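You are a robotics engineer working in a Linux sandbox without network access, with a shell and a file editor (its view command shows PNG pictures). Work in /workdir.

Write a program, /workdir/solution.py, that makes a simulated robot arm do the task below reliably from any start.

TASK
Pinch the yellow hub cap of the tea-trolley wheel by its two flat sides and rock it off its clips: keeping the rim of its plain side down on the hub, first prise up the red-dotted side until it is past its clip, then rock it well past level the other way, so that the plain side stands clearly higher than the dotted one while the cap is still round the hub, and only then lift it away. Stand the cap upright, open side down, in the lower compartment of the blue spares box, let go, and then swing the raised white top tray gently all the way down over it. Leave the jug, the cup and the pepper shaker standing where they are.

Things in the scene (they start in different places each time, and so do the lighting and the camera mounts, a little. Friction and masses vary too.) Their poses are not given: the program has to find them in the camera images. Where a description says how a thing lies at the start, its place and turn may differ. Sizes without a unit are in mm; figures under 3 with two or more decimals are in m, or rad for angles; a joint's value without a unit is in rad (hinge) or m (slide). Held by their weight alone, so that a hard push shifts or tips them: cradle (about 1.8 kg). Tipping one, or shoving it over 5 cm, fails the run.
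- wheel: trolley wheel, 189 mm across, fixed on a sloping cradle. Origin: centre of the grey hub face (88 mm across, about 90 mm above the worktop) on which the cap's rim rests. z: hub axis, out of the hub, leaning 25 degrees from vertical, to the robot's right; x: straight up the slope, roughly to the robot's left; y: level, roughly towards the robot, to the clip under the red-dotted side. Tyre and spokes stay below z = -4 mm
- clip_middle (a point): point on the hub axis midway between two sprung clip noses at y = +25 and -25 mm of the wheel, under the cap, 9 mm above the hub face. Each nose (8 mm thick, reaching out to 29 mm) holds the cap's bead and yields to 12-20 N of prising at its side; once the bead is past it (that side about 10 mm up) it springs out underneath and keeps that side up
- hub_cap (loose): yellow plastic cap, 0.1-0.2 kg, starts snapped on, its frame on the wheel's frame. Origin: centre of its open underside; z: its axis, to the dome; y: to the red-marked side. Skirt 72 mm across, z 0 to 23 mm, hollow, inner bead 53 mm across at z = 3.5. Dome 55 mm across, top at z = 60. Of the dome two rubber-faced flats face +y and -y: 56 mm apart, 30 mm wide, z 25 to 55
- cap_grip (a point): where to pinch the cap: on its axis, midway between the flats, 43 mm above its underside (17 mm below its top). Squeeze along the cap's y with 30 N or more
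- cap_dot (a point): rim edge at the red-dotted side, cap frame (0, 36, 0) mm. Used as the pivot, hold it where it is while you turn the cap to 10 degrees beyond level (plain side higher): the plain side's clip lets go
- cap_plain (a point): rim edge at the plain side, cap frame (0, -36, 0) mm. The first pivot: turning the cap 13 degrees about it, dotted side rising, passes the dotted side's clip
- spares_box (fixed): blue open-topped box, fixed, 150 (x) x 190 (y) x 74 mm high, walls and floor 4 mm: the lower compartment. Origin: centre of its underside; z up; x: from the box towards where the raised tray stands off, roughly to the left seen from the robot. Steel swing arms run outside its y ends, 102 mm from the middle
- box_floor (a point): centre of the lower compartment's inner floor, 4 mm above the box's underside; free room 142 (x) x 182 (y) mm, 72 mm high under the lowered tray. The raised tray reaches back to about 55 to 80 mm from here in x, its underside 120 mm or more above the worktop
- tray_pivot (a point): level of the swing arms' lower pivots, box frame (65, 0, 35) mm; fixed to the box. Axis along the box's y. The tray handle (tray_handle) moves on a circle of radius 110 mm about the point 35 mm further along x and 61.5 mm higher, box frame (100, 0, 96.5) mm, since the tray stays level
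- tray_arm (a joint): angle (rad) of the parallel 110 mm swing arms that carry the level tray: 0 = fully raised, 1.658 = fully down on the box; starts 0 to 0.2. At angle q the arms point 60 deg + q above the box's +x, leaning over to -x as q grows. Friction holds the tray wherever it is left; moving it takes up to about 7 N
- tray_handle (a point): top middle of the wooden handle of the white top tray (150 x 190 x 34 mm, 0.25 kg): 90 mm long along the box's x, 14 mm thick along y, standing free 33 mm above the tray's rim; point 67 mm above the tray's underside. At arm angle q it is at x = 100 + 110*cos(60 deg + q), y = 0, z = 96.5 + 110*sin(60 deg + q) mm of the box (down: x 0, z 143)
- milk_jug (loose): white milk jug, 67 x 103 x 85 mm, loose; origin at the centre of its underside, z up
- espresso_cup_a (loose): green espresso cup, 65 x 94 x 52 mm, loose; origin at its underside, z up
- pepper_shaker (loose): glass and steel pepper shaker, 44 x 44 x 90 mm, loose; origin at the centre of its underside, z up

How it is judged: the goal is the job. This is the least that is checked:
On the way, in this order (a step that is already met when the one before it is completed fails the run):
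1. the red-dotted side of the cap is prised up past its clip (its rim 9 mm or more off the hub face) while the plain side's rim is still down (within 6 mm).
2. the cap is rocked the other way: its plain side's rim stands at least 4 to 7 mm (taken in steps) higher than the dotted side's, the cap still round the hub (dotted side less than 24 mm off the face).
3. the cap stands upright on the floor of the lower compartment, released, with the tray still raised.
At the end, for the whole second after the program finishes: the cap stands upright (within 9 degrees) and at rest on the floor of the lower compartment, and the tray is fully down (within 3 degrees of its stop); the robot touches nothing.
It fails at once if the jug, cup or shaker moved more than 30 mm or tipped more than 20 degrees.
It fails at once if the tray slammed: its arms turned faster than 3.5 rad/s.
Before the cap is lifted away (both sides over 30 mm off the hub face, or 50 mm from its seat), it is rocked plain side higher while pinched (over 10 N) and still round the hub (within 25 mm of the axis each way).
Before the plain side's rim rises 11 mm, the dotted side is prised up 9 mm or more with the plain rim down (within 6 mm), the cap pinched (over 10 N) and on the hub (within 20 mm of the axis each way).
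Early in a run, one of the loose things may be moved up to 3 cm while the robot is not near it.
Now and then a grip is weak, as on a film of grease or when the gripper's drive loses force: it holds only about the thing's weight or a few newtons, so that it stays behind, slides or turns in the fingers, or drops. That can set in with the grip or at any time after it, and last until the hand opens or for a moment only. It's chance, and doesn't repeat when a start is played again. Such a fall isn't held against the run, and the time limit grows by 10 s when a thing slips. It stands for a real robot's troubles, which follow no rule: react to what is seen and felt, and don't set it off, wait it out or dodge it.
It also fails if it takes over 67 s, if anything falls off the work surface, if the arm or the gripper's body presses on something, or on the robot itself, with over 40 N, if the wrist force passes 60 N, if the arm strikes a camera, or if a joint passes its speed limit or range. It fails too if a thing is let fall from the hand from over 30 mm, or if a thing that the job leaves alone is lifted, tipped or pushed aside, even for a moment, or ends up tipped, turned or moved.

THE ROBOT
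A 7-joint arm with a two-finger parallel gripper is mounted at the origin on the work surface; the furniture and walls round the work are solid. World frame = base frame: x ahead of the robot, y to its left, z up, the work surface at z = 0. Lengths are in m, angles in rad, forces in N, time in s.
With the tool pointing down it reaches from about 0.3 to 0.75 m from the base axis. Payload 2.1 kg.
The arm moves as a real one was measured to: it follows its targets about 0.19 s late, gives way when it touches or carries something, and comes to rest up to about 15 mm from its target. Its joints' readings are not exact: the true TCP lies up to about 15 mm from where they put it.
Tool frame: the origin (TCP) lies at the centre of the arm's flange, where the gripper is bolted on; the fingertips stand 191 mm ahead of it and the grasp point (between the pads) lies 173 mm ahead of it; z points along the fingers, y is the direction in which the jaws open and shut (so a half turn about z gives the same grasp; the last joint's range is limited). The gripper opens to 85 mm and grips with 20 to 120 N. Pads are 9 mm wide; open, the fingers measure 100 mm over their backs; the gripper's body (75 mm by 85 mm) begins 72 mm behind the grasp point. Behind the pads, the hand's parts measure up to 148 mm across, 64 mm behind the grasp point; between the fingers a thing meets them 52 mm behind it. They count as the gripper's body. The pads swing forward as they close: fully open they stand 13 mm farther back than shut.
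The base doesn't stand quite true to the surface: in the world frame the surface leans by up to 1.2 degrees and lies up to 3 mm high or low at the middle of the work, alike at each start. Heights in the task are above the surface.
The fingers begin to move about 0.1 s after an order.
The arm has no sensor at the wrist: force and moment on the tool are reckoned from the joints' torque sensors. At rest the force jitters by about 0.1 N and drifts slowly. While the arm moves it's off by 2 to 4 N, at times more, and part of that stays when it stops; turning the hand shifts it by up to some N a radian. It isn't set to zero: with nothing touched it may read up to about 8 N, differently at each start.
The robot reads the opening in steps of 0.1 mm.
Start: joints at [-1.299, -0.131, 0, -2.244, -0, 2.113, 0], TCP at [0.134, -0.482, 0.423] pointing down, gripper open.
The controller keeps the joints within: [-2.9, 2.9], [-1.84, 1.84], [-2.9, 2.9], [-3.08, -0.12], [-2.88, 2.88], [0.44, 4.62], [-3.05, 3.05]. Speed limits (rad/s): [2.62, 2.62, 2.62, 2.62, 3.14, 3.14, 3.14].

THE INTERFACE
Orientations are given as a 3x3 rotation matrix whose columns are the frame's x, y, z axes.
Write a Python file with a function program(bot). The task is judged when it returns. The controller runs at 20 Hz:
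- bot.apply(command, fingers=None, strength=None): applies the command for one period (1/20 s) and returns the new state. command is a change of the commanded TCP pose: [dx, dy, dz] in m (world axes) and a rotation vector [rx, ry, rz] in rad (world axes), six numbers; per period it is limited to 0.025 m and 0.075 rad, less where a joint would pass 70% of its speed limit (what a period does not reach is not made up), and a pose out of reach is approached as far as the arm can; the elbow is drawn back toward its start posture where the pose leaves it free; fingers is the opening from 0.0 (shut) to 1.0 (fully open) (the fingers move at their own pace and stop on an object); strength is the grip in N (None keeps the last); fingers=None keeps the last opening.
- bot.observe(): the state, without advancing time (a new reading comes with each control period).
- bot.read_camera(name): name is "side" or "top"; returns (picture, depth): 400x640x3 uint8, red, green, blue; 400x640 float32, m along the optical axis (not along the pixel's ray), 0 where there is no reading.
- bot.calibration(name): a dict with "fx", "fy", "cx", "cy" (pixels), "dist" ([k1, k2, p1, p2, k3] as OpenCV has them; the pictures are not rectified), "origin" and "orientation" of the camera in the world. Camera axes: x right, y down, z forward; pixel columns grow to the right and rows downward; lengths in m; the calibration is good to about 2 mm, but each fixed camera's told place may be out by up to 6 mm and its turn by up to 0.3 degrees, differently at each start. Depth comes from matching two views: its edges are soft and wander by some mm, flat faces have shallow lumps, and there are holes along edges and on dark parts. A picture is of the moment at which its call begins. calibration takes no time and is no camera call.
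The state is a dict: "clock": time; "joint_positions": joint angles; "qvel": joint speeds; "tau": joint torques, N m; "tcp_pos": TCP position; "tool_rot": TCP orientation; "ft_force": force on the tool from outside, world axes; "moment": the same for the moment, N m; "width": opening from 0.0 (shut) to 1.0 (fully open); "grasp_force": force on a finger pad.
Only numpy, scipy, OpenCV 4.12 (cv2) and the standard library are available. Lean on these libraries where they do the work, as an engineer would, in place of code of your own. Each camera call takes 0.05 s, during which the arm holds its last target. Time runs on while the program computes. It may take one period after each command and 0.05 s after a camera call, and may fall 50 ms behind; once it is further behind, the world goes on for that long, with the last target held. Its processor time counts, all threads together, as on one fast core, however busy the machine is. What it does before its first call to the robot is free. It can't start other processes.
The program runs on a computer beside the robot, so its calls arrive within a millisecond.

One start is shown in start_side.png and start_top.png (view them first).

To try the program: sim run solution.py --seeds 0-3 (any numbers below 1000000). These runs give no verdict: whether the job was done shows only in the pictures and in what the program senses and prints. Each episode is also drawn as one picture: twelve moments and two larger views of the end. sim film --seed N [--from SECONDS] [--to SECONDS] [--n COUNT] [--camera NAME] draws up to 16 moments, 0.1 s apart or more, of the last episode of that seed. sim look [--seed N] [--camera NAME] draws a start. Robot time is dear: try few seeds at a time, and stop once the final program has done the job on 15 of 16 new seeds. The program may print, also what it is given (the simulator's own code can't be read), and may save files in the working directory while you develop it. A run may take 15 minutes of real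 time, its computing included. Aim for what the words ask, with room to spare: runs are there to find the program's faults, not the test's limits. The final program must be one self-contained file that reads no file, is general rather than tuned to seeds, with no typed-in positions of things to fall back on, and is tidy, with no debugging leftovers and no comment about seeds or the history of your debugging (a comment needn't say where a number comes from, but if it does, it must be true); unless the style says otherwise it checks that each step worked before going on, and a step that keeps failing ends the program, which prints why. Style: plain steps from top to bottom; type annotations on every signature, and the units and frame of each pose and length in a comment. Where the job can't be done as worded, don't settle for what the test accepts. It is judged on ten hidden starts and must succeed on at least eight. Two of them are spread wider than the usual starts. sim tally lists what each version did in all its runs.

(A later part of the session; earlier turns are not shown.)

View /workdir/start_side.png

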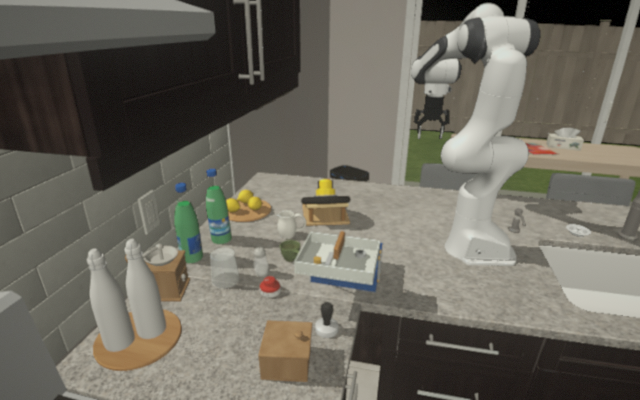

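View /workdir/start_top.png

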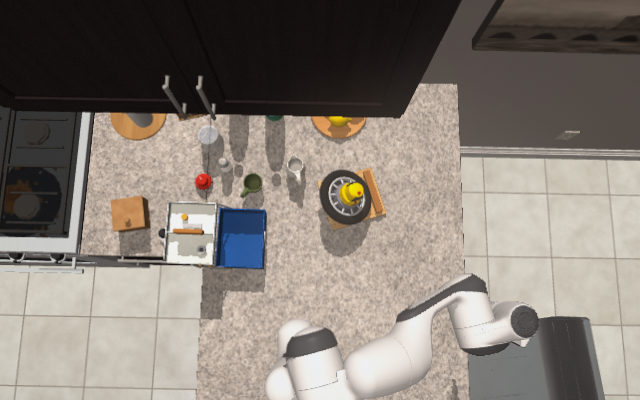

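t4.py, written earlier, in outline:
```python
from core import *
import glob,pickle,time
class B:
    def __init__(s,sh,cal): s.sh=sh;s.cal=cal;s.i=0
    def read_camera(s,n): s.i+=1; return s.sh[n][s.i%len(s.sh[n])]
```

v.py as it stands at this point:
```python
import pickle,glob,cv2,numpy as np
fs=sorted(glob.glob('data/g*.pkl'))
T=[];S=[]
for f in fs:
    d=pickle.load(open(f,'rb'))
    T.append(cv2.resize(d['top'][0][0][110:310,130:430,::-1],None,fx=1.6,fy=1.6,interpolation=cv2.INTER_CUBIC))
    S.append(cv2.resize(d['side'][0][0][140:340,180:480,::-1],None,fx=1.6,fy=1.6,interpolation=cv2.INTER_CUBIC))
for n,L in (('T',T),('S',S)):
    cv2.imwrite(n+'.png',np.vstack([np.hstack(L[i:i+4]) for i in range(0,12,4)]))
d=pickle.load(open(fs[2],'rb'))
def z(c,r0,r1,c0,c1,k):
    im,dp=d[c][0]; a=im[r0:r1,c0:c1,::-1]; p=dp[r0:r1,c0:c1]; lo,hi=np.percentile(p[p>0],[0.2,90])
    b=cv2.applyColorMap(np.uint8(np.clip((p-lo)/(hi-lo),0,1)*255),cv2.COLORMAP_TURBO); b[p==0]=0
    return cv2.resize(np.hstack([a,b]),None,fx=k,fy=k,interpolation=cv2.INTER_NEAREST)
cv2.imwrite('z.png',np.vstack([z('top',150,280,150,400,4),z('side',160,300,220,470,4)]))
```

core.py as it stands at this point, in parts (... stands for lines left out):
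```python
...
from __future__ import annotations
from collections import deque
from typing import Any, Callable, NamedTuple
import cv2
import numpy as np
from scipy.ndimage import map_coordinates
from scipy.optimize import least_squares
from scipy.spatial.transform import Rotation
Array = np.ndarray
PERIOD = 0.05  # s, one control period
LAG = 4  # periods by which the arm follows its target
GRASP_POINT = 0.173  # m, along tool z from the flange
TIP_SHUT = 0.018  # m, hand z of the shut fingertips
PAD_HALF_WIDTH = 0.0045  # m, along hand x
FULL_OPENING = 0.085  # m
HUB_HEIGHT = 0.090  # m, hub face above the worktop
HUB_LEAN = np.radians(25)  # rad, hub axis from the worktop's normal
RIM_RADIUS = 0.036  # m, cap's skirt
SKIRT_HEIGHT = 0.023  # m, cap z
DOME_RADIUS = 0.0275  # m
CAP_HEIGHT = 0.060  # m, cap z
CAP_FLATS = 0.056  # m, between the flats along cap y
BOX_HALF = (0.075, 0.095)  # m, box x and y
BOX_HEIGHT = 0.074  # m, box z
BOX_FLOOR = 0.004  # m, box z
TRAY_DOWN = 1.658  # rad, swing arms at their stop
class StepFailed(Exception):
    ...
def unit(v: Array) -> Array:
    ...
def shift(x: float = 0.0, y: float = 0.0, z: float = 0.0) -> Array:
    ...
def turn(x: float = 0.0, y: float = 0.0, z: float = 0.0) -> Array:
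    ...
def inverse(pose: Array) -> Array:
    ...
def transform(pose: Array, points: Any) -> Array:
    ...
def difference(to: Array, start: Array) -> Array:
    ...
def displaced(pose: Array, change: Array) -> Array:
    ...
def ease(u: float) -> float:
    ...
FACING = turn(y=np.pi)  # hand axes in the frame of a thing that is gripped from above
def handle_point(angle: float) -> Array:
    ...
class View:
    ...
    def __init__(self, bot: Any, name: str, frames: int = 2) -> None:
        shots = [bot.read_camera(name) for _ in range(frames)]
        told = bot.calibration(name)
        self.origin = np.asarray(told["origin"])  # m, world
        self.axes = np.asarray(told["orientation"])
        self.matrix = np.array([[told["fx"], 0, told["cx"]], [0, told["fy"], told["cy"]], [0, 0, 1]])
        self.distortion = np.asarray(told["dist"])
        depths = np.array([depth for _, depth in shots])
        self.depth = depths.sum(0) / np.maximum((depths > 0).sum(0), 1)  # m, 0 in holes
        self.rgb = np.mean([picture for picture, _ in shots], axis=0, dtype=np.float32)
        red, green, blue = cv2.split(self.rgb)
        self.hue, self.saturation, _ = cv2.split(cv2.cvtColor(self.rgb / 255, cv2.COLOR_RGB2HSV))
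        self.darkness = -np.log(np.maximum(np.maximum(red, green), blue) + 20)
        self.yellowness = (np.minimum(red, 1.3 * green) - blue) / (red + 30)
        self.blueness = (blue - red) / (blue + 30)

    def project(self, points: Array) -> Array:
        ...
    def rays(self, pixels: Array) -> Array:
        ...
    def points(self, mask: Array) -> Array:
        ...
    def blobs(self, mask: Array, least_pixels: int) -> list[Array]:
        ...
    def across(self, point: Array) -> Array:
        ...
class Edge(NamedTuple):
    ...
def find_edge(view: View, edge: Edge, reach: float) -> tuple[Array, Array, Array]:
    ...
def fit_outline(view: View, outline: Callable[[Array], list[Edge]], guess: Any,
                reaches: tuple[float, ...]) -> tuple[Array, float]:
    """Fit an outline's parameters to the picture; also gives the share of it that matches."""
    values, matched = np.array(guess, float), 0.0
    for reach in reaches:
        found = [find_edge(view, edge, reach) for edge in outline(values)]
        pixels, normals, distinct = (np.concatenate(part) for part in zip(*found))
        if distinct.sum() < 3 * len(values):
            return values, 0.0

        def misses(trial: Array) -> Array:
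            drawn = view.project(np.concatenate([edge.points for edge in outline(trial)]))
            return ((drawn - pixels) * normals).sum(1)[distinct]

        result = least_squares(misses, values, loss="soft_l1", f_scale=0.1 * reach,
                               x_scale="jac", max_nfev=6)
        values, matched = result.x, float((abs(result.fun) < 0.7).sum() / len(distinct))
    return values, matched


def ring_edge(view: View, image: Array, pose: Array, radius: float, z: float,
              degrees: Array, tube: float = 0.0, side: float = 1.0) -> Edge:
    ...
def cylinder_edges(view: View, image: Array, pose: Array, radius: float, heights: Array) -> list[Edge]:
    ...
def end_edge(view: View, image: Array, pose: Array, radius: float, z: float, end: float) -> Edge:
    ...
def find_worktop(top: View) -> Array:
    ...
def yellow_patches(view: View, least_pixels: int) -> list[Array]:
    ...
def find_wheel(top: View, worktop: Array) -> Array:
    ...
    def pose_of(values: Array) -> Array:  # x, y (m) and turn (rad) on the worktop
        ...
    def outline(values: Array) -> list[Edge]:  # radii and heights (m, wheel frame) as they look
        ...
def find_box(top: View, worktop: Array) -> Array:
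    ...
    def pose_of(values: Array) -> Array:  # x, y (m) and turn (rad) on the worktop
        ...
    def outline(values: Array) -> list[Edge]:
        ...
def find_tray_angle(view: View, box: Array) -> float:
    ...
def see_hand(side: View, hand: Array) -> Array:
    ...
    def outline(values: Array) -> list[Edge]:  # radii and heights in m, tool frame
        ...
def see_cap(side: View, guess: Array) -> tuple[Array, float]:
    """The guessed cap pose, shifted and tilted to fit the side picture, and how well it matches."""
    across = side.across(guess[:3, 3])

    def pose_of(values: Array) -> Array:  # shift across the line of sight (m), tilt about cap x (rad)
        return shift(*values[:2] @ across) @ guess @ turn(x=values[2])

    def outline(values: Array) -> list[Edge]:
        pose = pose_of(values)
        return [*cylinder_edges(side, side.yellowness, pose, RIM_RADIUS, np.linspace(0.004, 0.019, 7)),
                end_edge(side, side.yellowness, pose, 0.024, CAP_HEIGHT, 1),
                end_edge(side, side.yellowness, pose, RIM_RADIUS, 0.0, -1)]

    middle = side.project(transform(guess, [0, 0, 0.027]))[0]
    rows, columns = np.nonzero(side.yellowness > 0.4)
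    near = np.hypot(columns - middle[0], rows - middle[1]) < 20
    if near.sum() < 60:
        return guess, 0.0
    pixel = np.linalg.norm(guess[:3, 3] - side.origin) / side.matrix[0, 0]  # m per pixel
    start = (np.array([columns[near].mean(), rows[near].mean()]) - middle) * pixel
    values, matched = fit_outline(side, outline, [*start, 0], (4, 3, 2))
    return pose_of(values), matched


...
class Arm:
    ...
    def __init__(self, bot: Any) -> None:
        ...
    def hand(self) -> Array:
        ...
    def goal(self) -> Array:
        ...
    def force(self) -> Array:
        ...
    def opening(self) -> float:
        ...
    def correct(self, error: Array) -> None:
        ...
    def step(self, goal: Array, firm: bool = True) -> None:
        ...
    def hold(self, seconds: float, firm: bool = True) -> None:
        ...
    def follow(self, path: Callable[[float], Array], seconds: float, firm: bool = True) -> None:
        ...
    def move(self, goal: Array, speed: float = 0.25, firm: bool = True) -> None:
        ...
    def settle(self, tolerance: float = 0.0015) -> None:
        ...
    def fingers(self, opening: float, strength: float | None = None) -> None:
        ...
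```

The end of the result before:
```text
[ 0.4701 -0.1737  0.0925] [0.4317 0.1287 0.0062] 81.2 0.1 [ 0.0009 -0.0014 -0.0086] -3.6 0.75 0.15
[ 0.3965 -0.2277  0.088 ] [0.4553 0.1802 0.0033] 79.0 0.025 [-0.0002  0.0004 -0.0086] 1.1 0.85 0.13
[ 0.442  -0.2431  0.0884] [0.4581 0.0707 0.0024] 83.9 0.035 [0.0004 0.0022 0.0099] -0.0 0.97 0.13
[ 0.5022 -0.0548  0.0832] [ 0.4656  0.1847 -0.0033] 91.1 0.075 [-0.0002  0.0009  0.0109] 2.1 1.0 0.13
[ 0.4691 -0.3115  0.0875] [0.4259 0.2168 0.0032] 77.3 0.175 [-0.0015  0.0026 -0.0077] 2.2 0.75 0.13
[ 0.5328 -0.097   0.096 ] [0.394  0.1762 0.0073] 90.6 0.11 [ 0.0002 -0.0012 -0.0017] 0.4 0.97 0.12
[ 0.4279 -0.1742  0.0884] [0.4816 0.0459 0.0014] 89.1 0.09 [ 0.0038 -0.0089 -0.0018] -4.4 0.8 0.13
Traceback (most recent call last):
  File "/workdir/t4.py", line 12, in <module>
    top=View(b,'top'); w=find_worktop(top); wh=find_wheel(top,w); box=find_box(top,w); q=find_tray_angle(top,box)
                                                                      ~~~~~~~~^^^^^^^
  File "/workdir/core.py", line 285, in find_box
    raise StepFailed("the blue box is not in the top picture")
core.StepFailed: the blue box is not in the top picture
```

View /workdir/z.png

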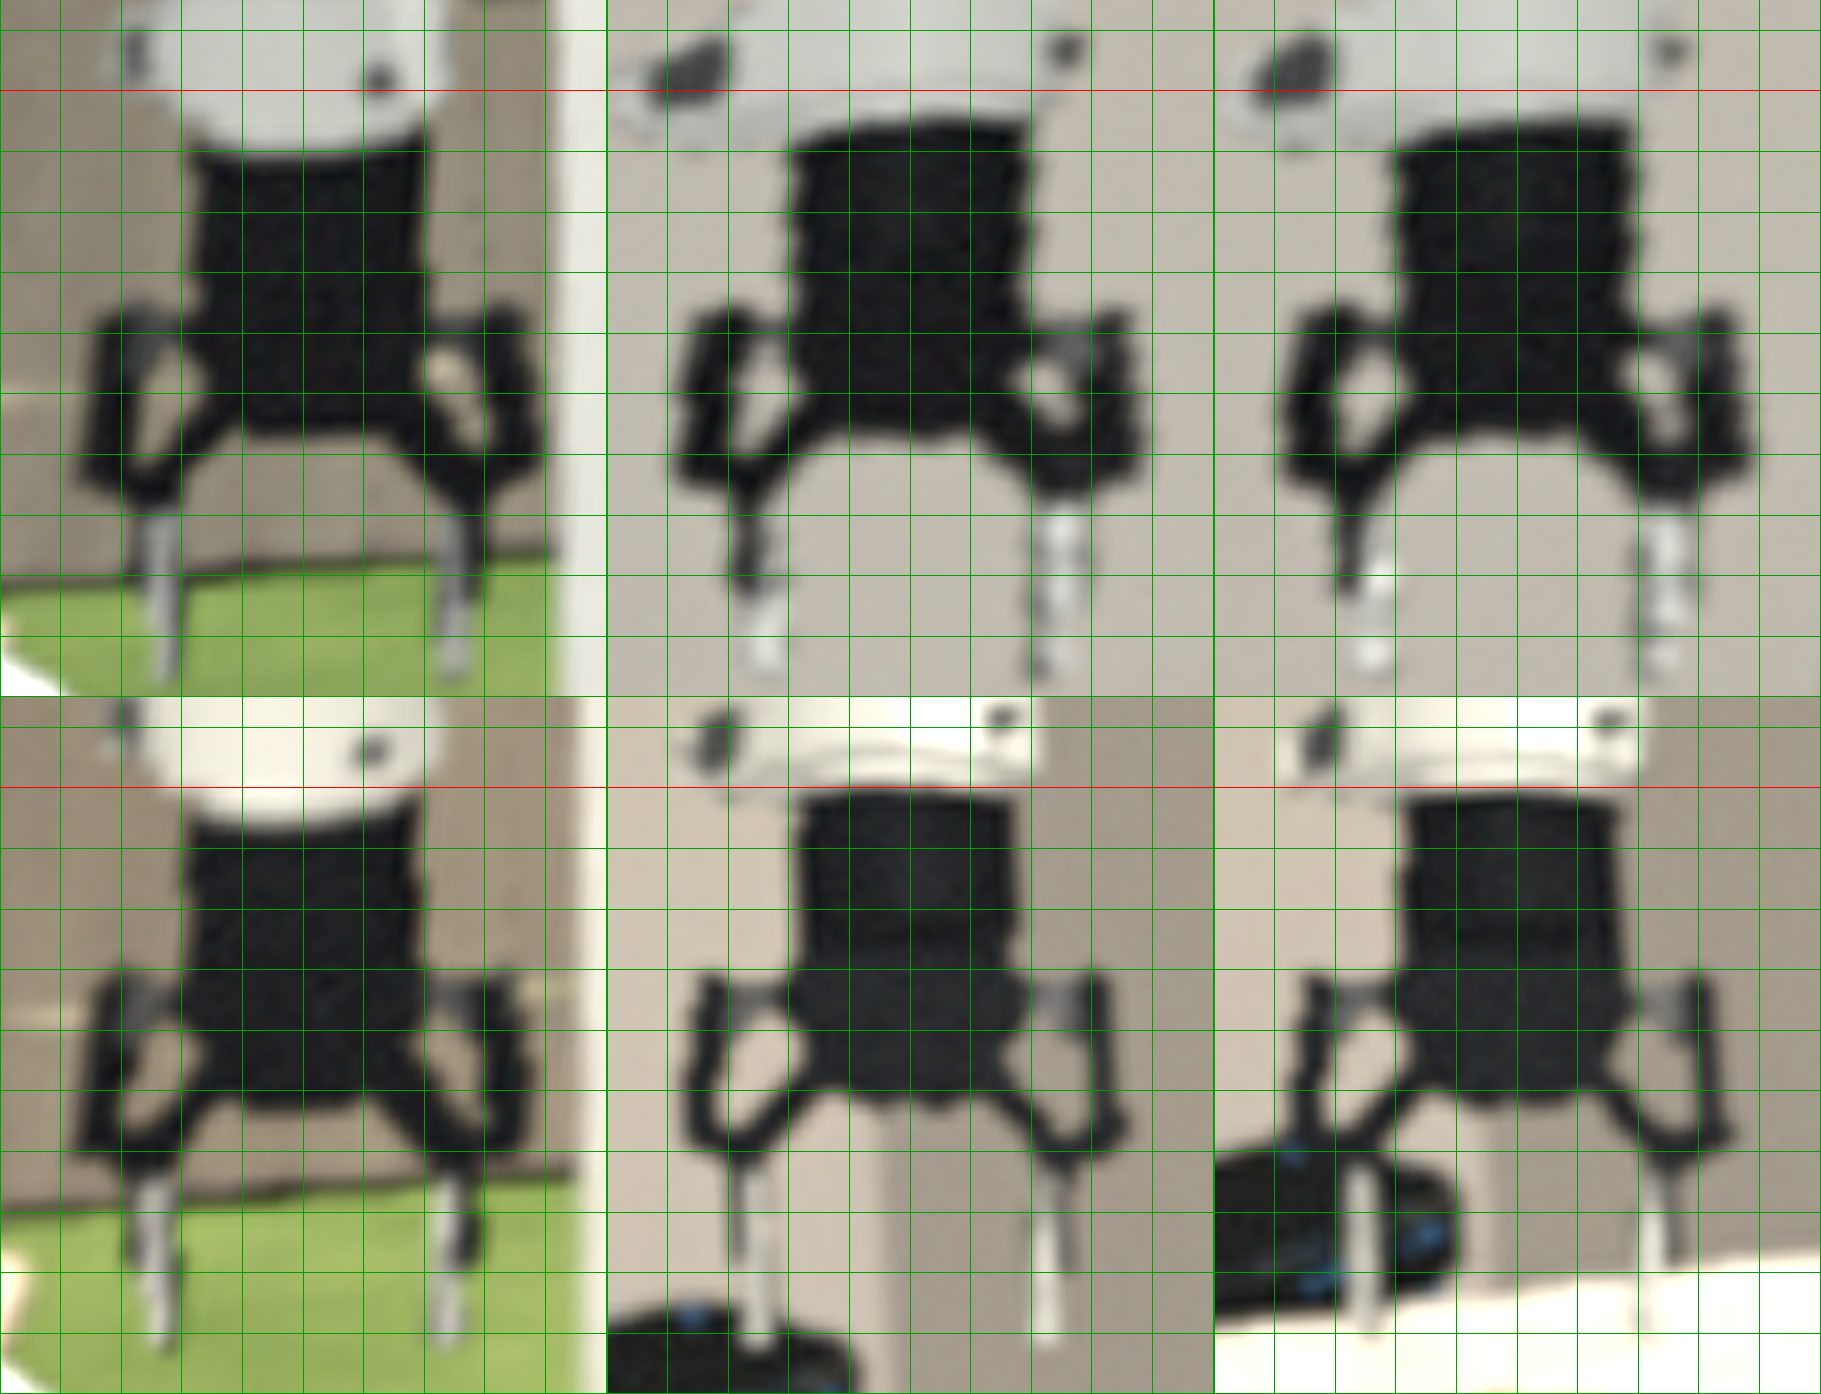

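```bash
cd /workdir; cat > t5.py <<'E'
import core
from t4 import *
last={}
orig=core.fit_outline
def spy(view,outline,guess,reaches):
    v,m=orig(view,outline,guess,reaches); last.update(view=view,edges=outline(v),m=m); return v,m
core.fit_outline=spy
def draw(half,size=320,feat=False):
    view=last['view']; P=np.concatenate([view.project(e.points) for e in last['edges']]); u0,v0=(P.mean(0)-half).astype(int); k=size/(2*half)
    src=view.rgb[...,::-1] if not feat else np.dstack([np.clip(last['edges'][0].image*200+50,0,255)]*3)
    im=cv2.resize(src[v0:v0+2*half,u0:u0+2*half].astype(np.uint8),(size,size),interpolation=cv2.INTER_CUBIC)
    for e in last['edges']:
        f,n,ok=find_edge(view,e,2)
        for q in view.project(e.points): cv2.circle(im,tuple(np.int32((q-[u0,v0]+.5)*k)),1,(0,255,0),-1)
        for q in f[ok]: cv2.circle(im,tuple(np.int32((q-[u0,v0]+.5)*k)),1,(0,0,255),-1)
    cv2.putText(im,'%.2f'%last['m'],(5,20),0,.6,(255,255,255),2)
    return im
if __name__=='__main__':
  W=[];C=[];F=[]
  for f in sorted(glob.glob('data/g*.pkl')):
    d=pickle.load(open(f,'rb')); b=B(d,{c:d[c+'_cal'] for c in('top','side')})
    top=View(b,'top'); w=find_worktop(top); wh=find_wheel(top,w)
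    try: find_box(top,w)
    except StepFailed: pass
    W.append(draw(40)); c,m=see_cap(View(b,'side'),wh); C.append(draw(16)); F.append(draw(16,feat=True)); print(np.degrees(difference(c,wh)[3:]@wh[:3,0]).round(1),m)
  A=W+C+F
  cv2.imwrite('z.png',np.vstack([np.hstack(A[i:i+6]) for i in range(0,36,6)]))
E
python3 t5.py
```

View /workdir/z.png

```text
-3.6 0.75
1.1 0.85
-0.0 0.975
2.1 1.0
2.2 0.75
0.4 0.975
-4.4 0.8
10.2 0.75
7.7 0.75
-7.2 0.75
0.8 1.0
-1.4 1.0
```

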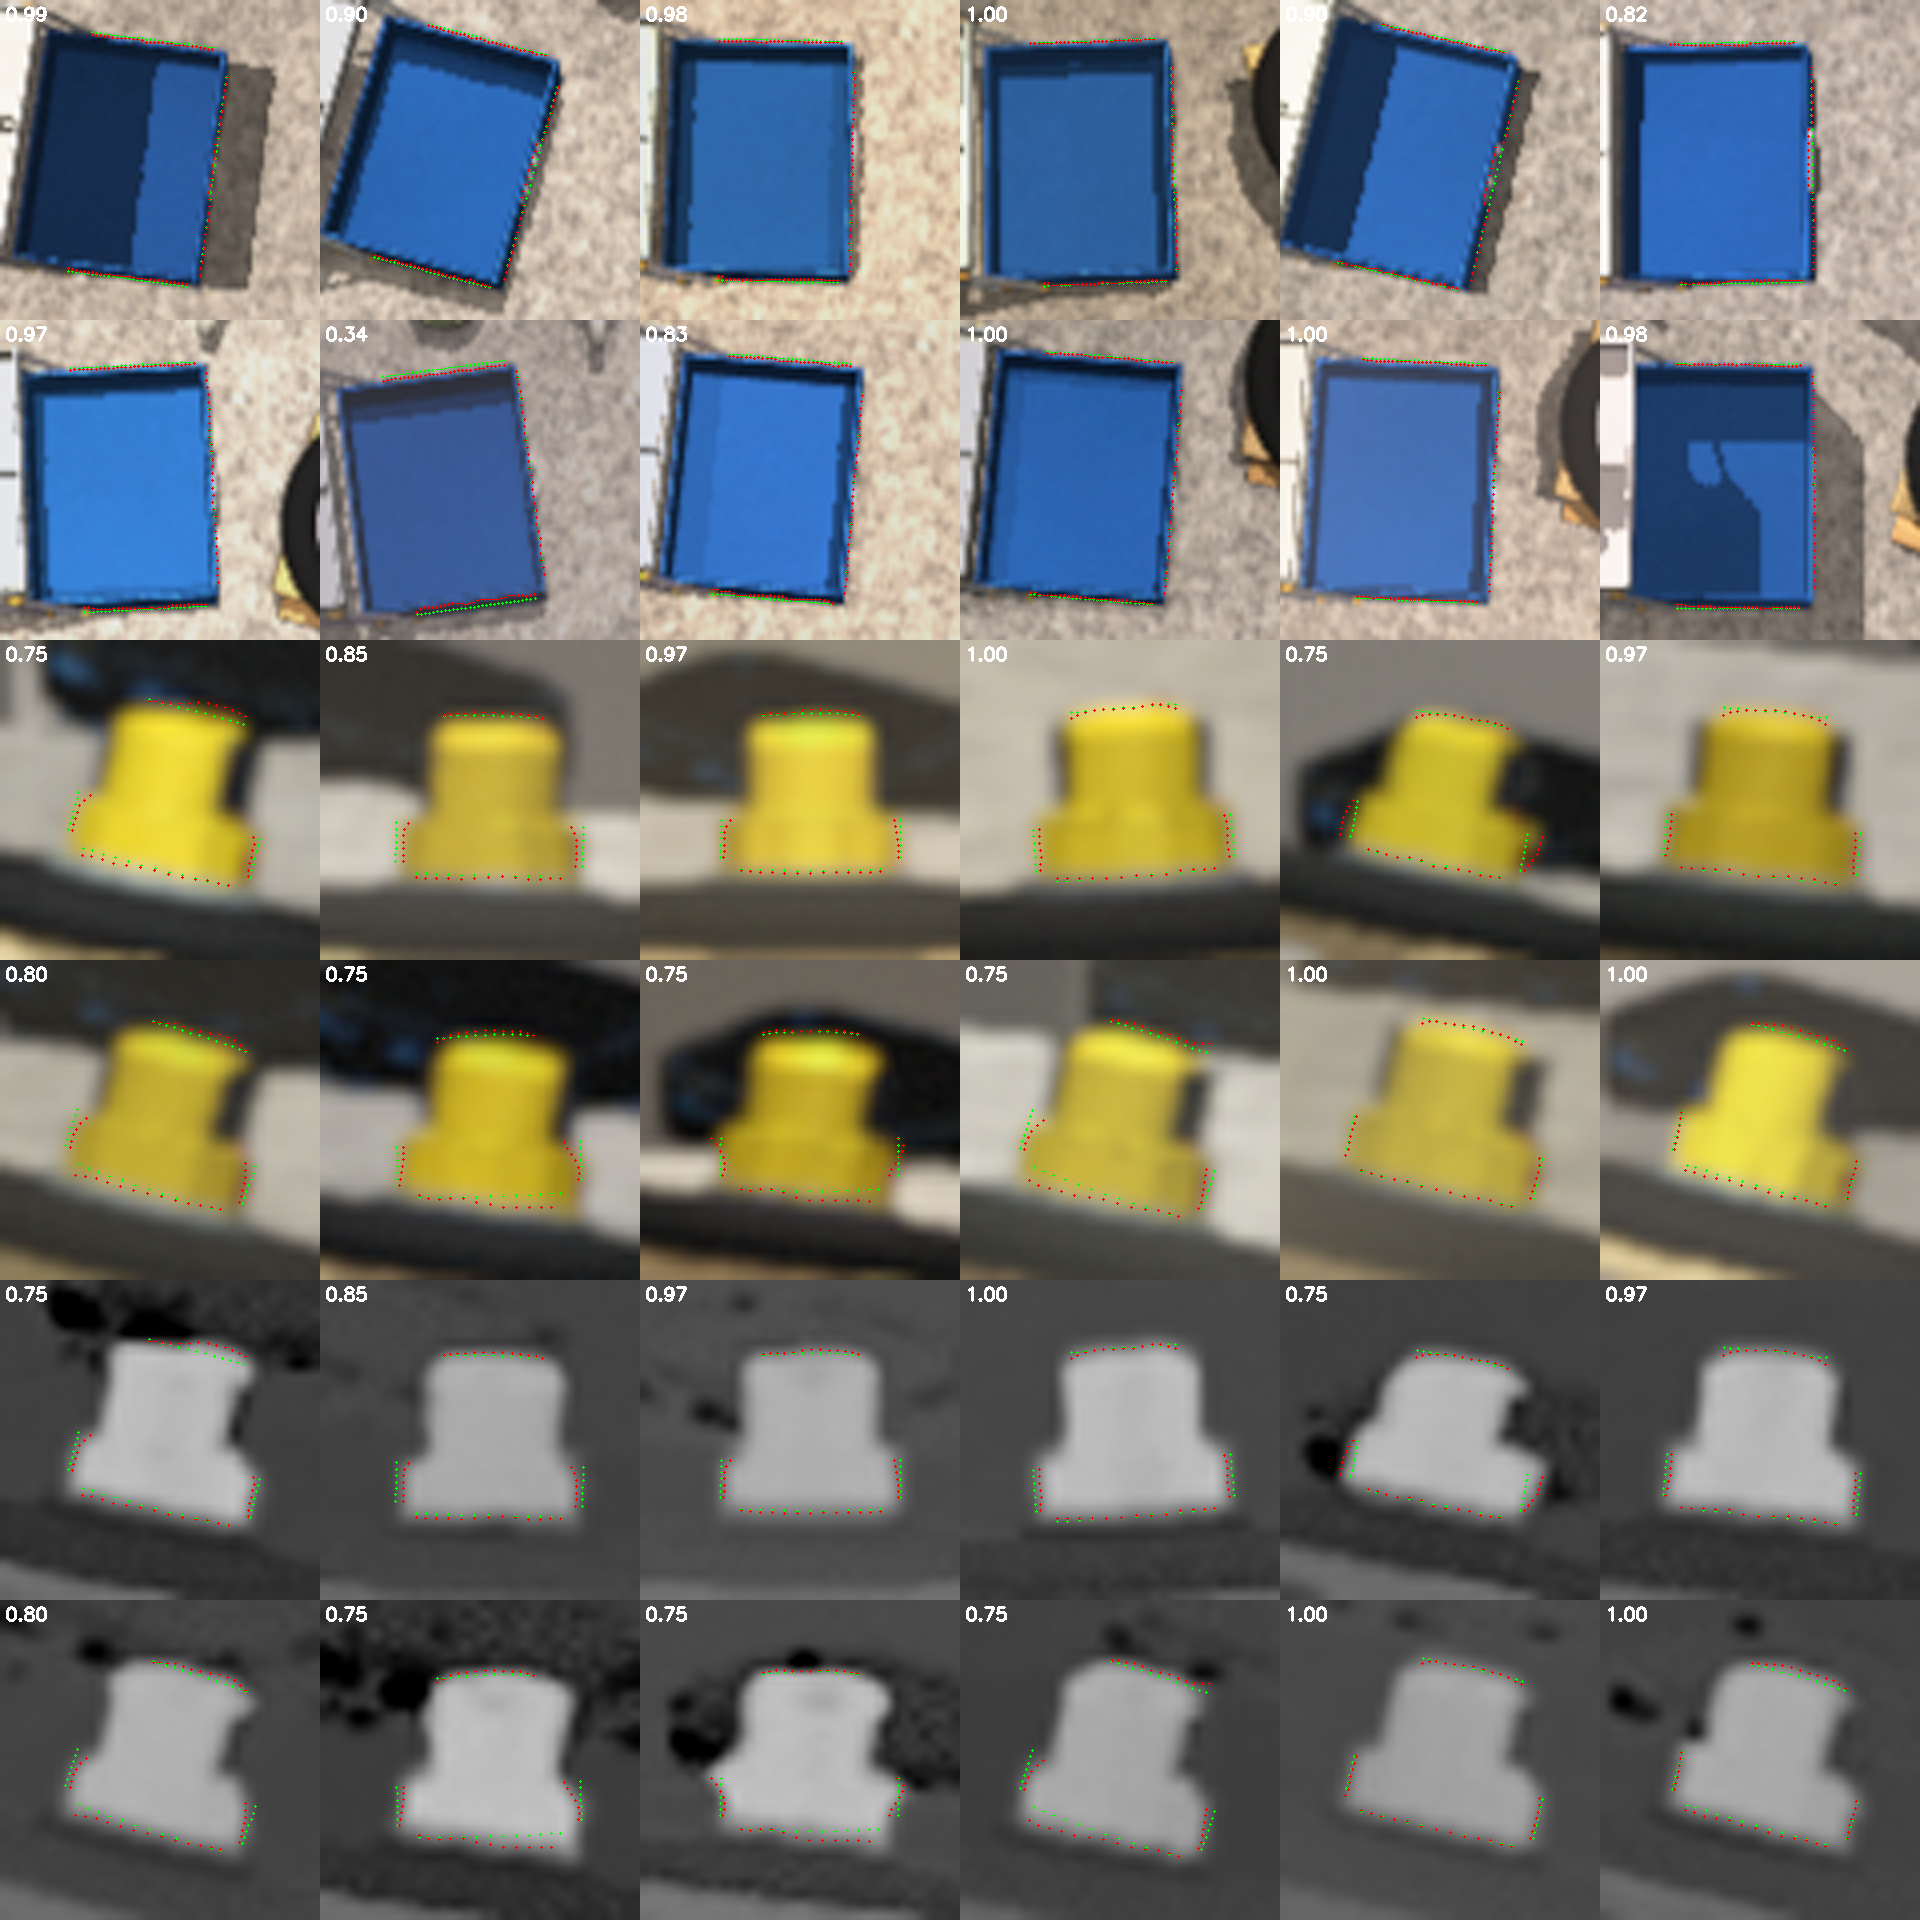

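```bash
cd /workdir; python3 - <<'E'
s=open('core.py').read()
s=s.replace("(np.minimum(red, 1.3 * green) - blue) / (red + 30)","((red + green) / 2 - blue) / 160")
s=s.replace("abs(result.fun) < 0.7","abs(result.fun) < 1.2")
s=s.replace("""    values, matched = fit_outline(side, outline, [*start, 0], (4, 3, 2))""","""    values, matched = fit_outline(side, outline, [*start, 0], (4, 3, 2, 2))""")
s=s.replace("""                end_edge(side, side.yellowness, pose, 0.024, CAP_HEIGHT, 1),""","""                end_edge(side, side.yellowness, pose, 0.024, CAP_HEIGHT - 0.001, 1),""")
s=s.replace("np.linspace(0.004, 0.019, 7)","np.linspace(0.006, 0.017, 5)")
open('core.py','w').write(s)
E
python3 t4.py; python3 t5.py >/dev/null
```

View /workdir/z.png

```text
[ 0.4701 -0.1736  0.0925] [0.4317 0.1287 0.0062] 81.2 0.1 [ 0.0009 -0.0014 -0.0092] 0.3 1.0 0.15
[ 0.3965 -0.2275  0.088 ] [0.4553 0.1802 0.0033] 79.0 0.025 [-0.0002 -0.     -0.009 ] 1.8 1.0 0.13
[ 0.442  -0.2429  0.0884] [0.4581 0.0707 0.0024] 83.9 0.035 [0.0004 0.0022 0.0098] 0.2 1.0 0.12
[ 0.5021 -0.0546  0.0832] [ 0.4656  0.1847 -0.0033] 91.1 0.075 [-0.0002  0.0004  0.0118] 1.5 1.0 0.13
[ 0.4692 -0.3114  0.0875] [0.4259 0.2168 0.0032] 77.3 0.175 [-0.0015  0.0027 -0.0072] 0.8 1.0 0.14
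[ 0.5327 -0.0969  0.096 ] [0.394  0.1762 0.0073] 90.6 0.11 [ 0.0002 -0.0013 -0.0009] 0.2 1.0 0.14
[ 0.428  -0.1741  0.0884] [0.4816 0.0459 0.0014] 89.1 0.09 [ 0.0038 -0.0088 -0.0031] 0.4 1.0 0.14
[ 0.4319 -0.2159  0.0922] [0.4779 0.0947 0.0057] 99.0 -0.01 [-0.0006  0.0028 -0.0019] 3.3 1.0 0.13
[ 0.4737 -0.2701  0.092 ] [0.4466 0.0799 0.0058] 83.2 0.105 [ 0.0009 -0.0032 -0.0016] 2.8 1.0 0.13
[ 0.4891 -0.1495  0.0871] [ 0.4234  0.0778 -0.0012] 84.6 0.04 [-0.0004  0.0009  0.0044] -0.6 1.0 0.13
[ 0.4413 -0.1121  0.0896] [0.4122 0.1144 0.0029] 85.9 0.125 [ 0.0008 -0.0017 -0.004 ] 0.6 1.0 0.13
[ 0.4376 -0.2368  0.0866] [ 0.421   0.0043 -0.0015] 90.7 0.135 [ 0.0094 -0.0194  0.0016] 0.3 1.0 0.13
hand 0.82
[-0.0014 -0.0004 -0.0133]
hand 0.78
[-0.0014  0.0005 -0.0135]
hand 0.62
[-0.0015  0.0004 -0.016 ]
hand 0.9
[-0.0002  0.0012 -0.0036]
hand 0.96
[-0.0001  0.0019 -0.0043]
hand 0.86
[-0.0001  0.002  -0.0057]
```

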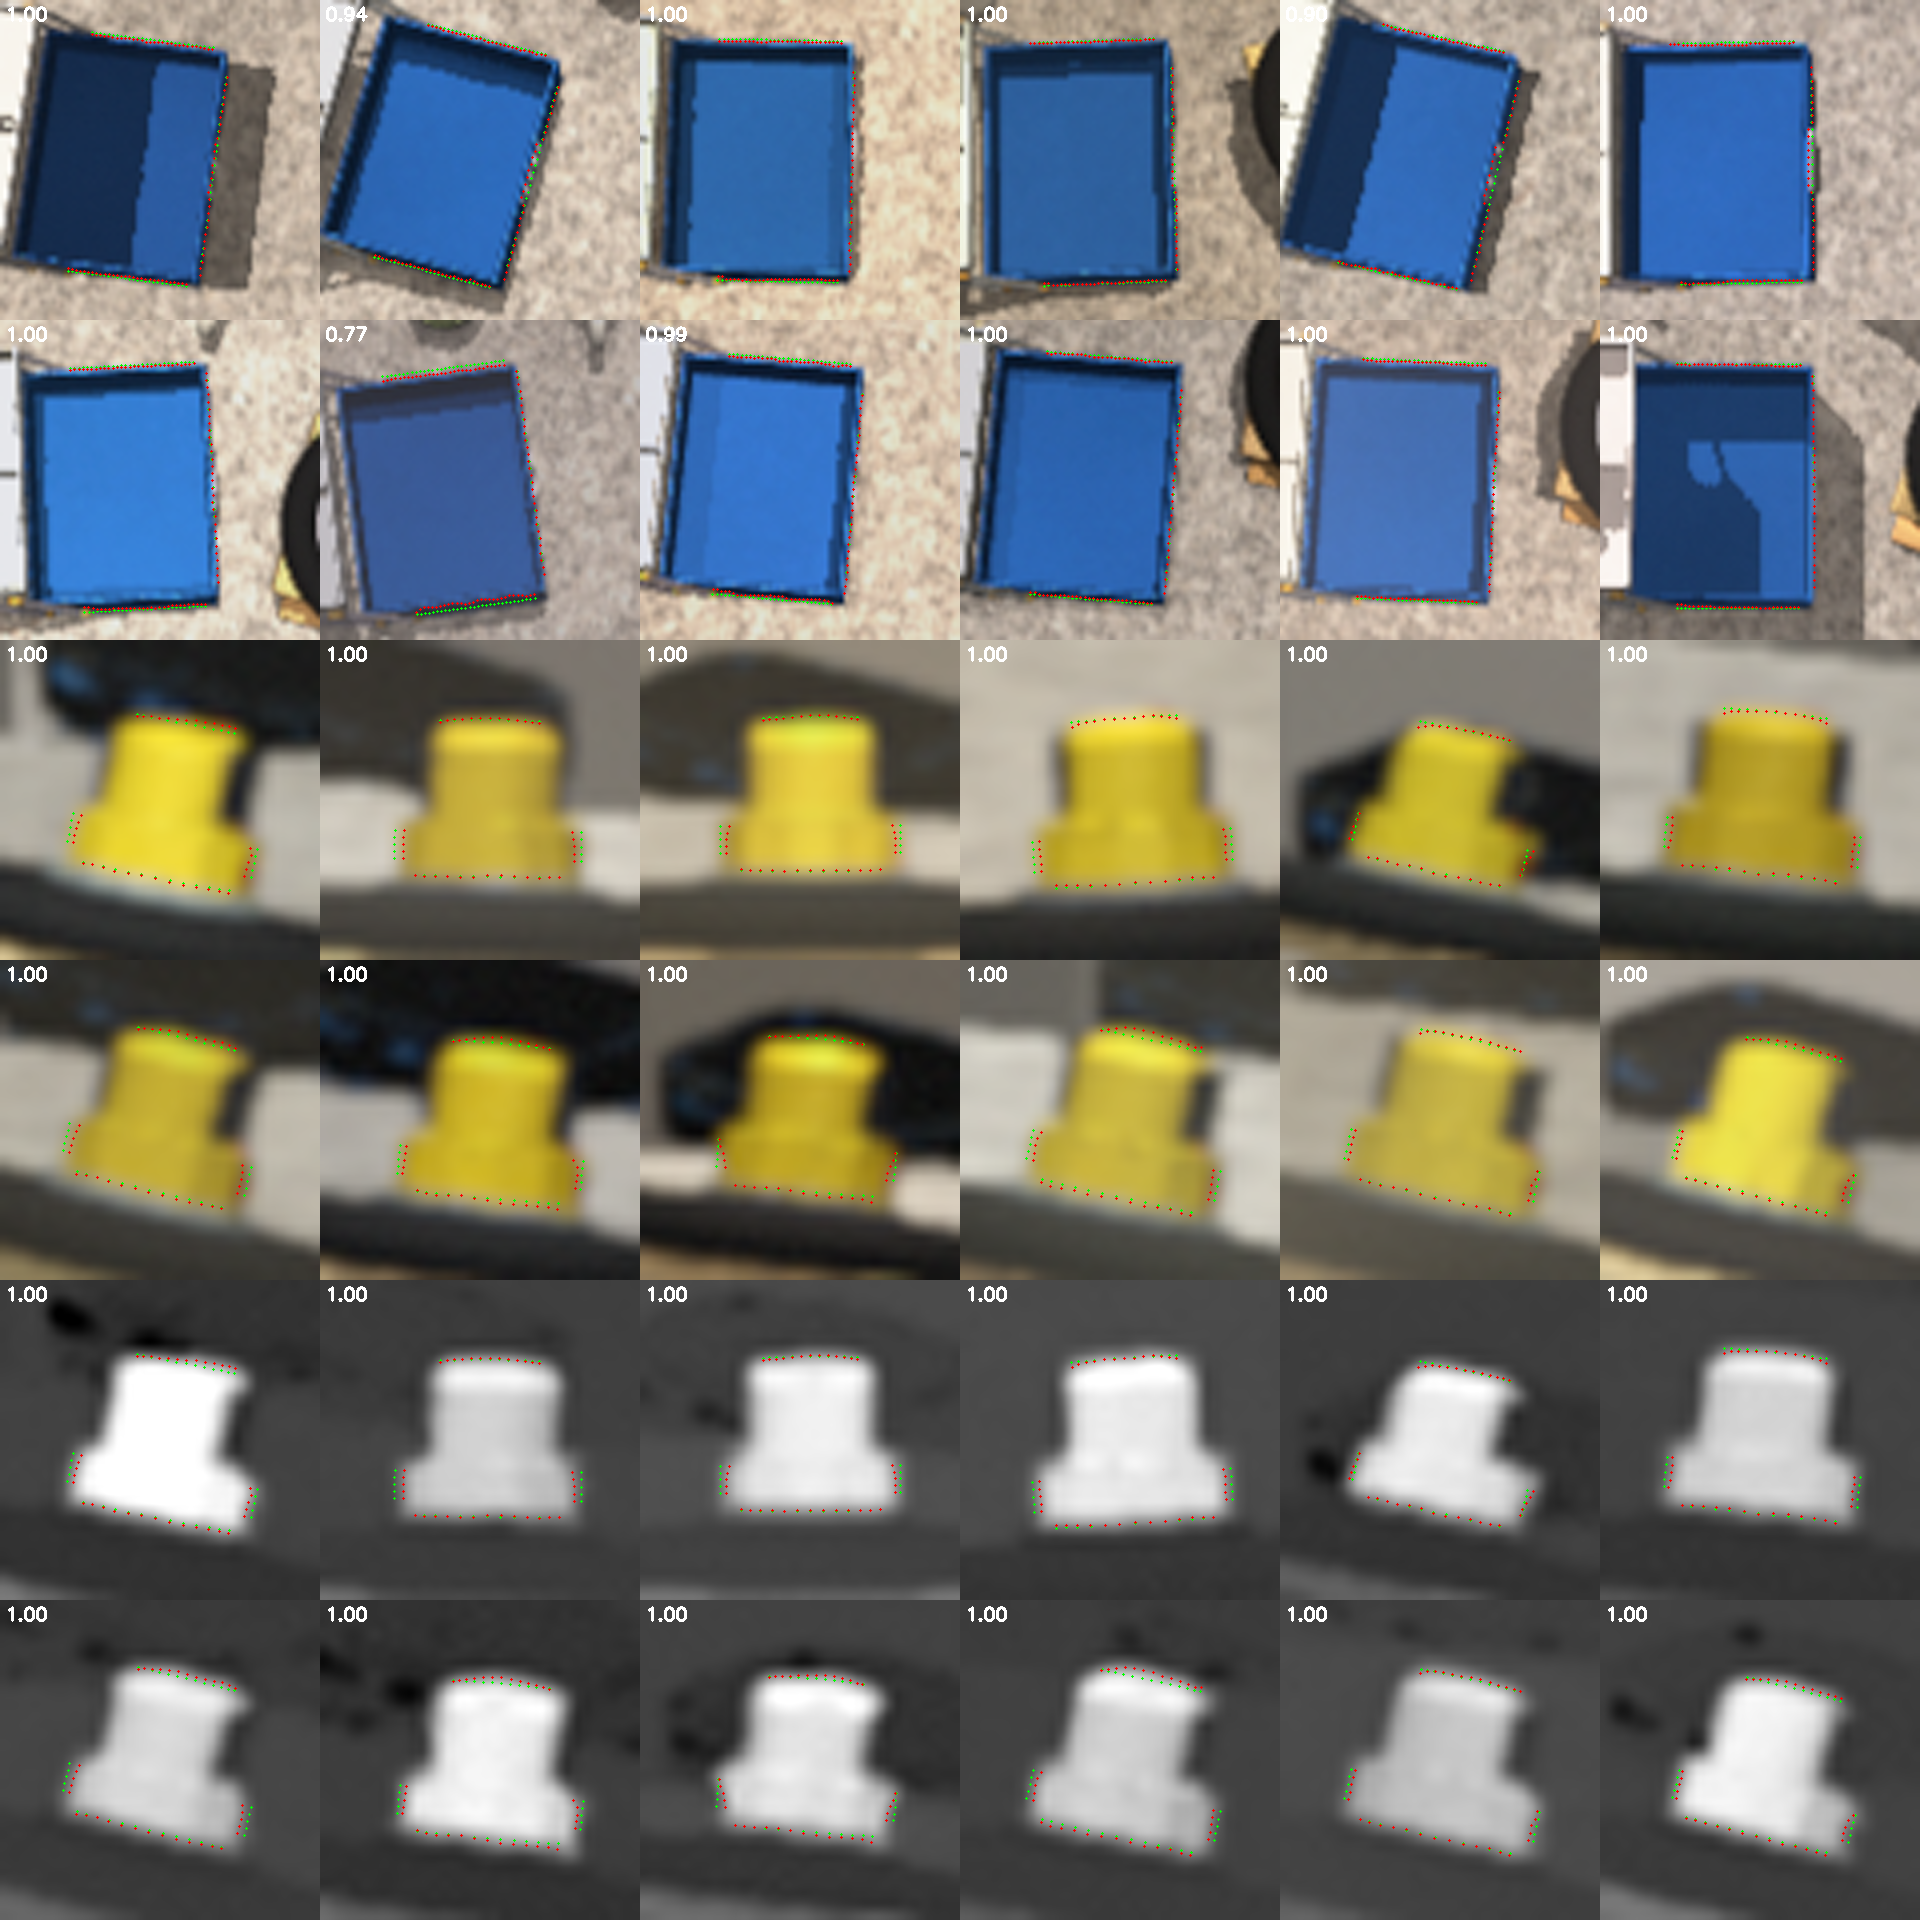

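```bash
cd /workdir; sed -i 's/side.yellowness, pose, RIM_RADIUS, np.linspace/side.yellowness, pose, 0.0345, np.linspace/' core.py
cat > job1.py <<'E'

def feel(arm, direction, reach, speed, limit):
    start=arm.goal; forces=[]
    for i in range(1,round(reach/speed/PERIOD)):
        arm.step(shift(*direction*i*speed*PERIOD)@start, firm=False)
        forces.append(-arm.force@direction)
        if i>8 and np.mean(forces[-2:])-np.median(forces[4:-3])>limit: return arm.hand
    raise StepFailed('no touch')

def program(bot):
    np.set_printoptions(precision=1,suppress=True)
    top=View(bot,'top'); worktop=find_worktop(top); wheel=find_wheel(top,worktop); box=find_box(top,worktop); q0=find_tray_angle(top,box)
    arm=Arm(bot); bot.arm=arm; bot.extra=dict(wheel=wheel,box=box)
    def mark(t): bot.marks.append((t,arm.state['clock']))
    arm.move(wheel@shift(0.03,0,0.125)@FACING); arm.settle(0.003)
    side=View(bot,'side'); seat,m=see_cap(side,wheel); e=see_hand(side,arm.hand)-(seat-wheel)[:3,3]
    print('vis',e@wheel[:3,:3]*1e3); arm.correct(e)
    def look(tag):
        c,m=see_cap(View(bot,'side',1),shift(*(seat-wheel)[:3,3])@arm.hand@inverse(held))
        rims=np.array([[0,.036,0],[0,-.036,0]])
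        print(tag,round(arm.state['clock'],1),'seen',transform(inverse(seat)@c,rims).ravel()*1e3,round(m,2),'felt',transform(inverse(wheel)@arm.hand@inverse(held),rims).ravel()*1e3,(arm.force-f0)@wheel[:3,:3],round(arm.opening*1e3,1),round(arm.state['grasp_force']))
    arm.fingers(0,20)
    arm.move(wheel@shift(0.058,0,0.095)@FACING,.1); arm.move(wheel@shift(0.058,0,0.060)@FACING,.07); arm.settle(.002)
    mark('touch')
    h=feel(arm,-wheel[:3,0],0.06,0.02,3.0)
    x=transform(inverse(wheel),h[:3,3])[0]-DOME_RADIUS-PAD_HALF_WIDTH
    sight=unit(wheel[:3,3]-side.origin); e=-x*sight/(sight@wheel[:3,0]); print('touch',x*1e3); arm.correct(e)
    mark('back')
    arm.move(wheel@shift(0.042,0,0.062)@FACING,.1); arm.move(wheel@shift(0.04,0,0.095)@FACING,.1); arm.fingers(.085)
    arm.move(wheel@shift(0,0,0.095)@FACING,.08); arm.hold(.2)
    mark('down')
    arm.move(wheel@shift(0,0,0.043)@FACING,.06); arm.settle(.001); f0=arm.force
    mark('grip')
    arm.fingers(0.0,80); arm.hold(.9,False)
    held=inverse(wheel)@arm.hand; print('held',held[:3,3]*1e3,np.degrees(difference(held,FACING)[3:]))
    look('gripped')
    g0=inverse(wheel)@arm.goal
    def about(y,z,a): return shift(0,y,z)@turn(x=np.radians(a))@shift(0,-y,-z)
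    mark('rock1')
    arm.move(wheel@shift(z=-.005)@g0,firm=False)
    arm.follow(lambda u: wheel@shift(z=-.005)@about(-.036,0,14*u)@g0,2.5,False); arm.hold(.4,False)
    look('prised')
    c1=about(-.036,0,14); d=transform(c1,[0,.036,0])
    mark('rock2')
    arm.follow(lambda u: wheel@shift(z=-.005)@about(d[1],d[2],-26*u)@c1@g0,3.5,False); arm.hold(.4,False)
    look('rocked')
    mark('lift')
    arm.move(shift(*wheel[:3,2]*.05)@arm.goal,.06,False); arm.hold(.3)
    look('lifted')
    mark('carry')
    arm.move(box@shift(-.008,0,.15)@held,.2); arm.settle(.003)
    look('over')
    arm.move(box@shift(-.008,0,.025)@held,.12); arm.settle(.003)
    mark('floor')
    h=feel(arm,-box[:3,2],.05,.02,3.5); c=inverse(box)@h@inverse(held); print('floor',c[:3,3]*1e3)
    mark('release')
    arm.fingers(.085); arm.hold(.6,False)
    arm.move(box@shift(-.008,0,.26)@FACING,.2)
    hp=handle_point(q0)
    arm.move(box@shift(hp[0],0,.26)@FACING,.2); arm.fingers(.05)
    arm.move(box@shift(*hp)@shift(z=-.007)@FACING,.08); arm.settle()
    mark('handle')
    arm.fingers(0,50); arm.hold(.8,False); print(arm.opening*1e3, q0)
    mark('swing')
    arm.follow(lambda u: box@shift(*handle_point(q0+u*(TRAY_DOWN+.1-q0)))@shift(z=-.007)@FACING,4.5,False); arm.hold(.5,False)
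    print('end',transform(inverse(box),arm.hand[:3,3])*1e3)
    mark('off')
    arm.fingers(.05); arm.hold(.6,False); arm.move(shift(z=.08)@arm.goal,.15); arm.hold(.3)
    print(find_tray_angle(View(bot,'side'),shift(*(seat-wheel)[:3,3])@box))
E
cat > wrap.py <<'E'

import pickle as _pk, os as _os, traceback as _tb
class _Proxy:
    def __init__(s,b): s.b=b; s.log=[]; s.pics=[]; s.marks=[]; s.arm=None; s.extra={}
    def apply(s,c,fingers=None,strength=None):
        r=s.b.apply(c,fingers,strength); a=_arms[-1] if _arms else None
        s.log.append((r,a.goal.copy(),a.offset.copy(),a.trim.copy())); return r
    def observe(s): return s.b.observe()
    def calibration(s,n): return s.b.calibration(n)
    def read_camera(s,n):
        r=s.b.read_camera(n); s.pics.append((n,s.b.observe()['clock'],r)); return r
_arms=[]; _ai=Arm.__init__
def _init(self,*a,**k): _ai(self,*a,**k); _arms.append(self)
Arm.__init__=_init
_prog=program
def program(bot):
    p=_Proxy(bot)
    try: _prog(p)
    except Exception: print(_tb.format_exc())
    name='data/r_%d.pkl'%(bot.calibration('top')['origin'][0]*1e6); print(name)
    _pk.dump(dict(log=p.log,pics=p.pics,marks=p.marks,extra=p.extra,cal={c:bot.calibration(c) for c in('top','side')}),open(name,'wb'))
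E
cat > pl.py <<'E'
import sys,pickle
from core import *
np.set_printoptions(precision=1,suppress=True,linewidth=200,floatmode='fixed',formatter={'float':lambda x:'%6.1f'%x})
d=pickle.load(open(sys.argv[1],'rb')); F=d['extra'][sys.argv[2]]; t0,t1,k=float(sys.argv[3]),float(sys.argv[4]),int(sys.argv[5]); print([(a,round(b,1)) for a,b in d['marks']])
f0=None
for s,g,o,tr in [l for l in d['log'] if t0<=l[0]['clock']<=t1][::k]:
    H=shift(*s['tcp_pos']+o); H[:3,:3]=s['tool_rot']; H=inverse(F)@H@shift(z=.173); G=inverse(F)@g
    if f0 is None: f0=s['ft_force']; m0=s['moment']
    f=s['ft_force']-f0; m=s['moment']-m0-np.cross(s['tool_rot'][:,2]*.173,f)
    print('%.2f'%s['clock'],'g',G[:3,3]*1e3,'%5.1f'%np.degrees(difference(G,FACING)[3]),'h',H[:3,3]*1e3,np.degrees(difference(H,FACING)[3:]),'F',f@F[:3,:3],'M%5.2f'%(m@F[:3,0]),'w%.1f %.0f'%(s['width']*85,s['grasp_force']))
E
cat core.py job1.py wrap.py > dev.py; sim run dev.py --seeds 0-1
```

```text
seed 0: ran (41.69 s, 0.29 s of it while the program computed)
  peaks (forces smoothed over 0.04 s; joint_speed as a share of its limit): {'wrist_N': 7.76, 'joint_speed': 0.32}
  printed:
    hand 0.74
    vis [ 0.3 -2.7 -5.8]
    touch -10.746065415420135
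    held [ 0.3  1.9 44. ] [-0.   0.1 -0. ]
    gripped 11.8 seen [  0.1  35.9   0.1   0.1 -36.1  -0. ] 1.0 felt [ -0.  36.   0.   0. -36.   0.] [-1.3  0.4 -2.2] 54.7 28
    prised 15.1 seen [  3.4  35.5  11.9   3.4 -36.2   5.3] 0.92 felt [  3.4  34.4  17.    3.4 -35.3  -0.9] [-2.2  1.8  0.2] 52.6 85
    rocked 19.1 seen [  1.4  32.9   8.    1.5 -36.9  25.6] 1.0 felt [  1.2  33.2  11.2   1.3 -37.1  26.5] [-0.8  0.3  0. ] 52.6 85
    lifted 20.3 seen [  3.8  29.8  53.7   4.6 -38.8  75.5] 1.0 felt [  3.4  30.4  58.2   4.2 -39.7  74.6] [-0.4  0.5 -2.6] 52.6 85
    over 24.0 seen [ 441.7  278.3 -134.7  439.7  211.4 -161.3] 0.78 felt [ 443.4  268.9 -140.4  452.8  197.7 -145.6] [-2.4  1.5 -5.7] 52.6 84
    floor [-13.8   0.8   8.1]
    12.132903981264638 0.17000000000000023
    end [ -0.5  -1.4 135.9]
    1.6850000000000014
    data/r_174879.pkl
seed 1: ran (9.18 s, 0.18 s of it while the program computed)
  peaks (forces smoothed over 0.04 s; joint_speed as a share of its limit): {'wrist_N': 4.29, 'joint_speed': 0.18}
  printed:
    hand 0.98
    vis [  0.1   1.  -13.7]
    Traceback (most recent call last):
      File "/workdir/dev.py", line 512, in program
        try: _prog(p)
             ~~~~~^^^
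      File "/workdir/dev.py", line 450, in program
        h=feel(arm,-wheel[:3,0],0.06,0.02,3.0)
      File "/workdir/dev.py", line 433, in feel
        raise StepFailed('no touch')
    program.StepFailed: no touch
    
    data/r_174696.pkl
seed 0 drawn, picture: /workdir/pics/film_16_0.png
seed 1 drawn, picture: /workdir/pics/film_16_1.png
2 run
```

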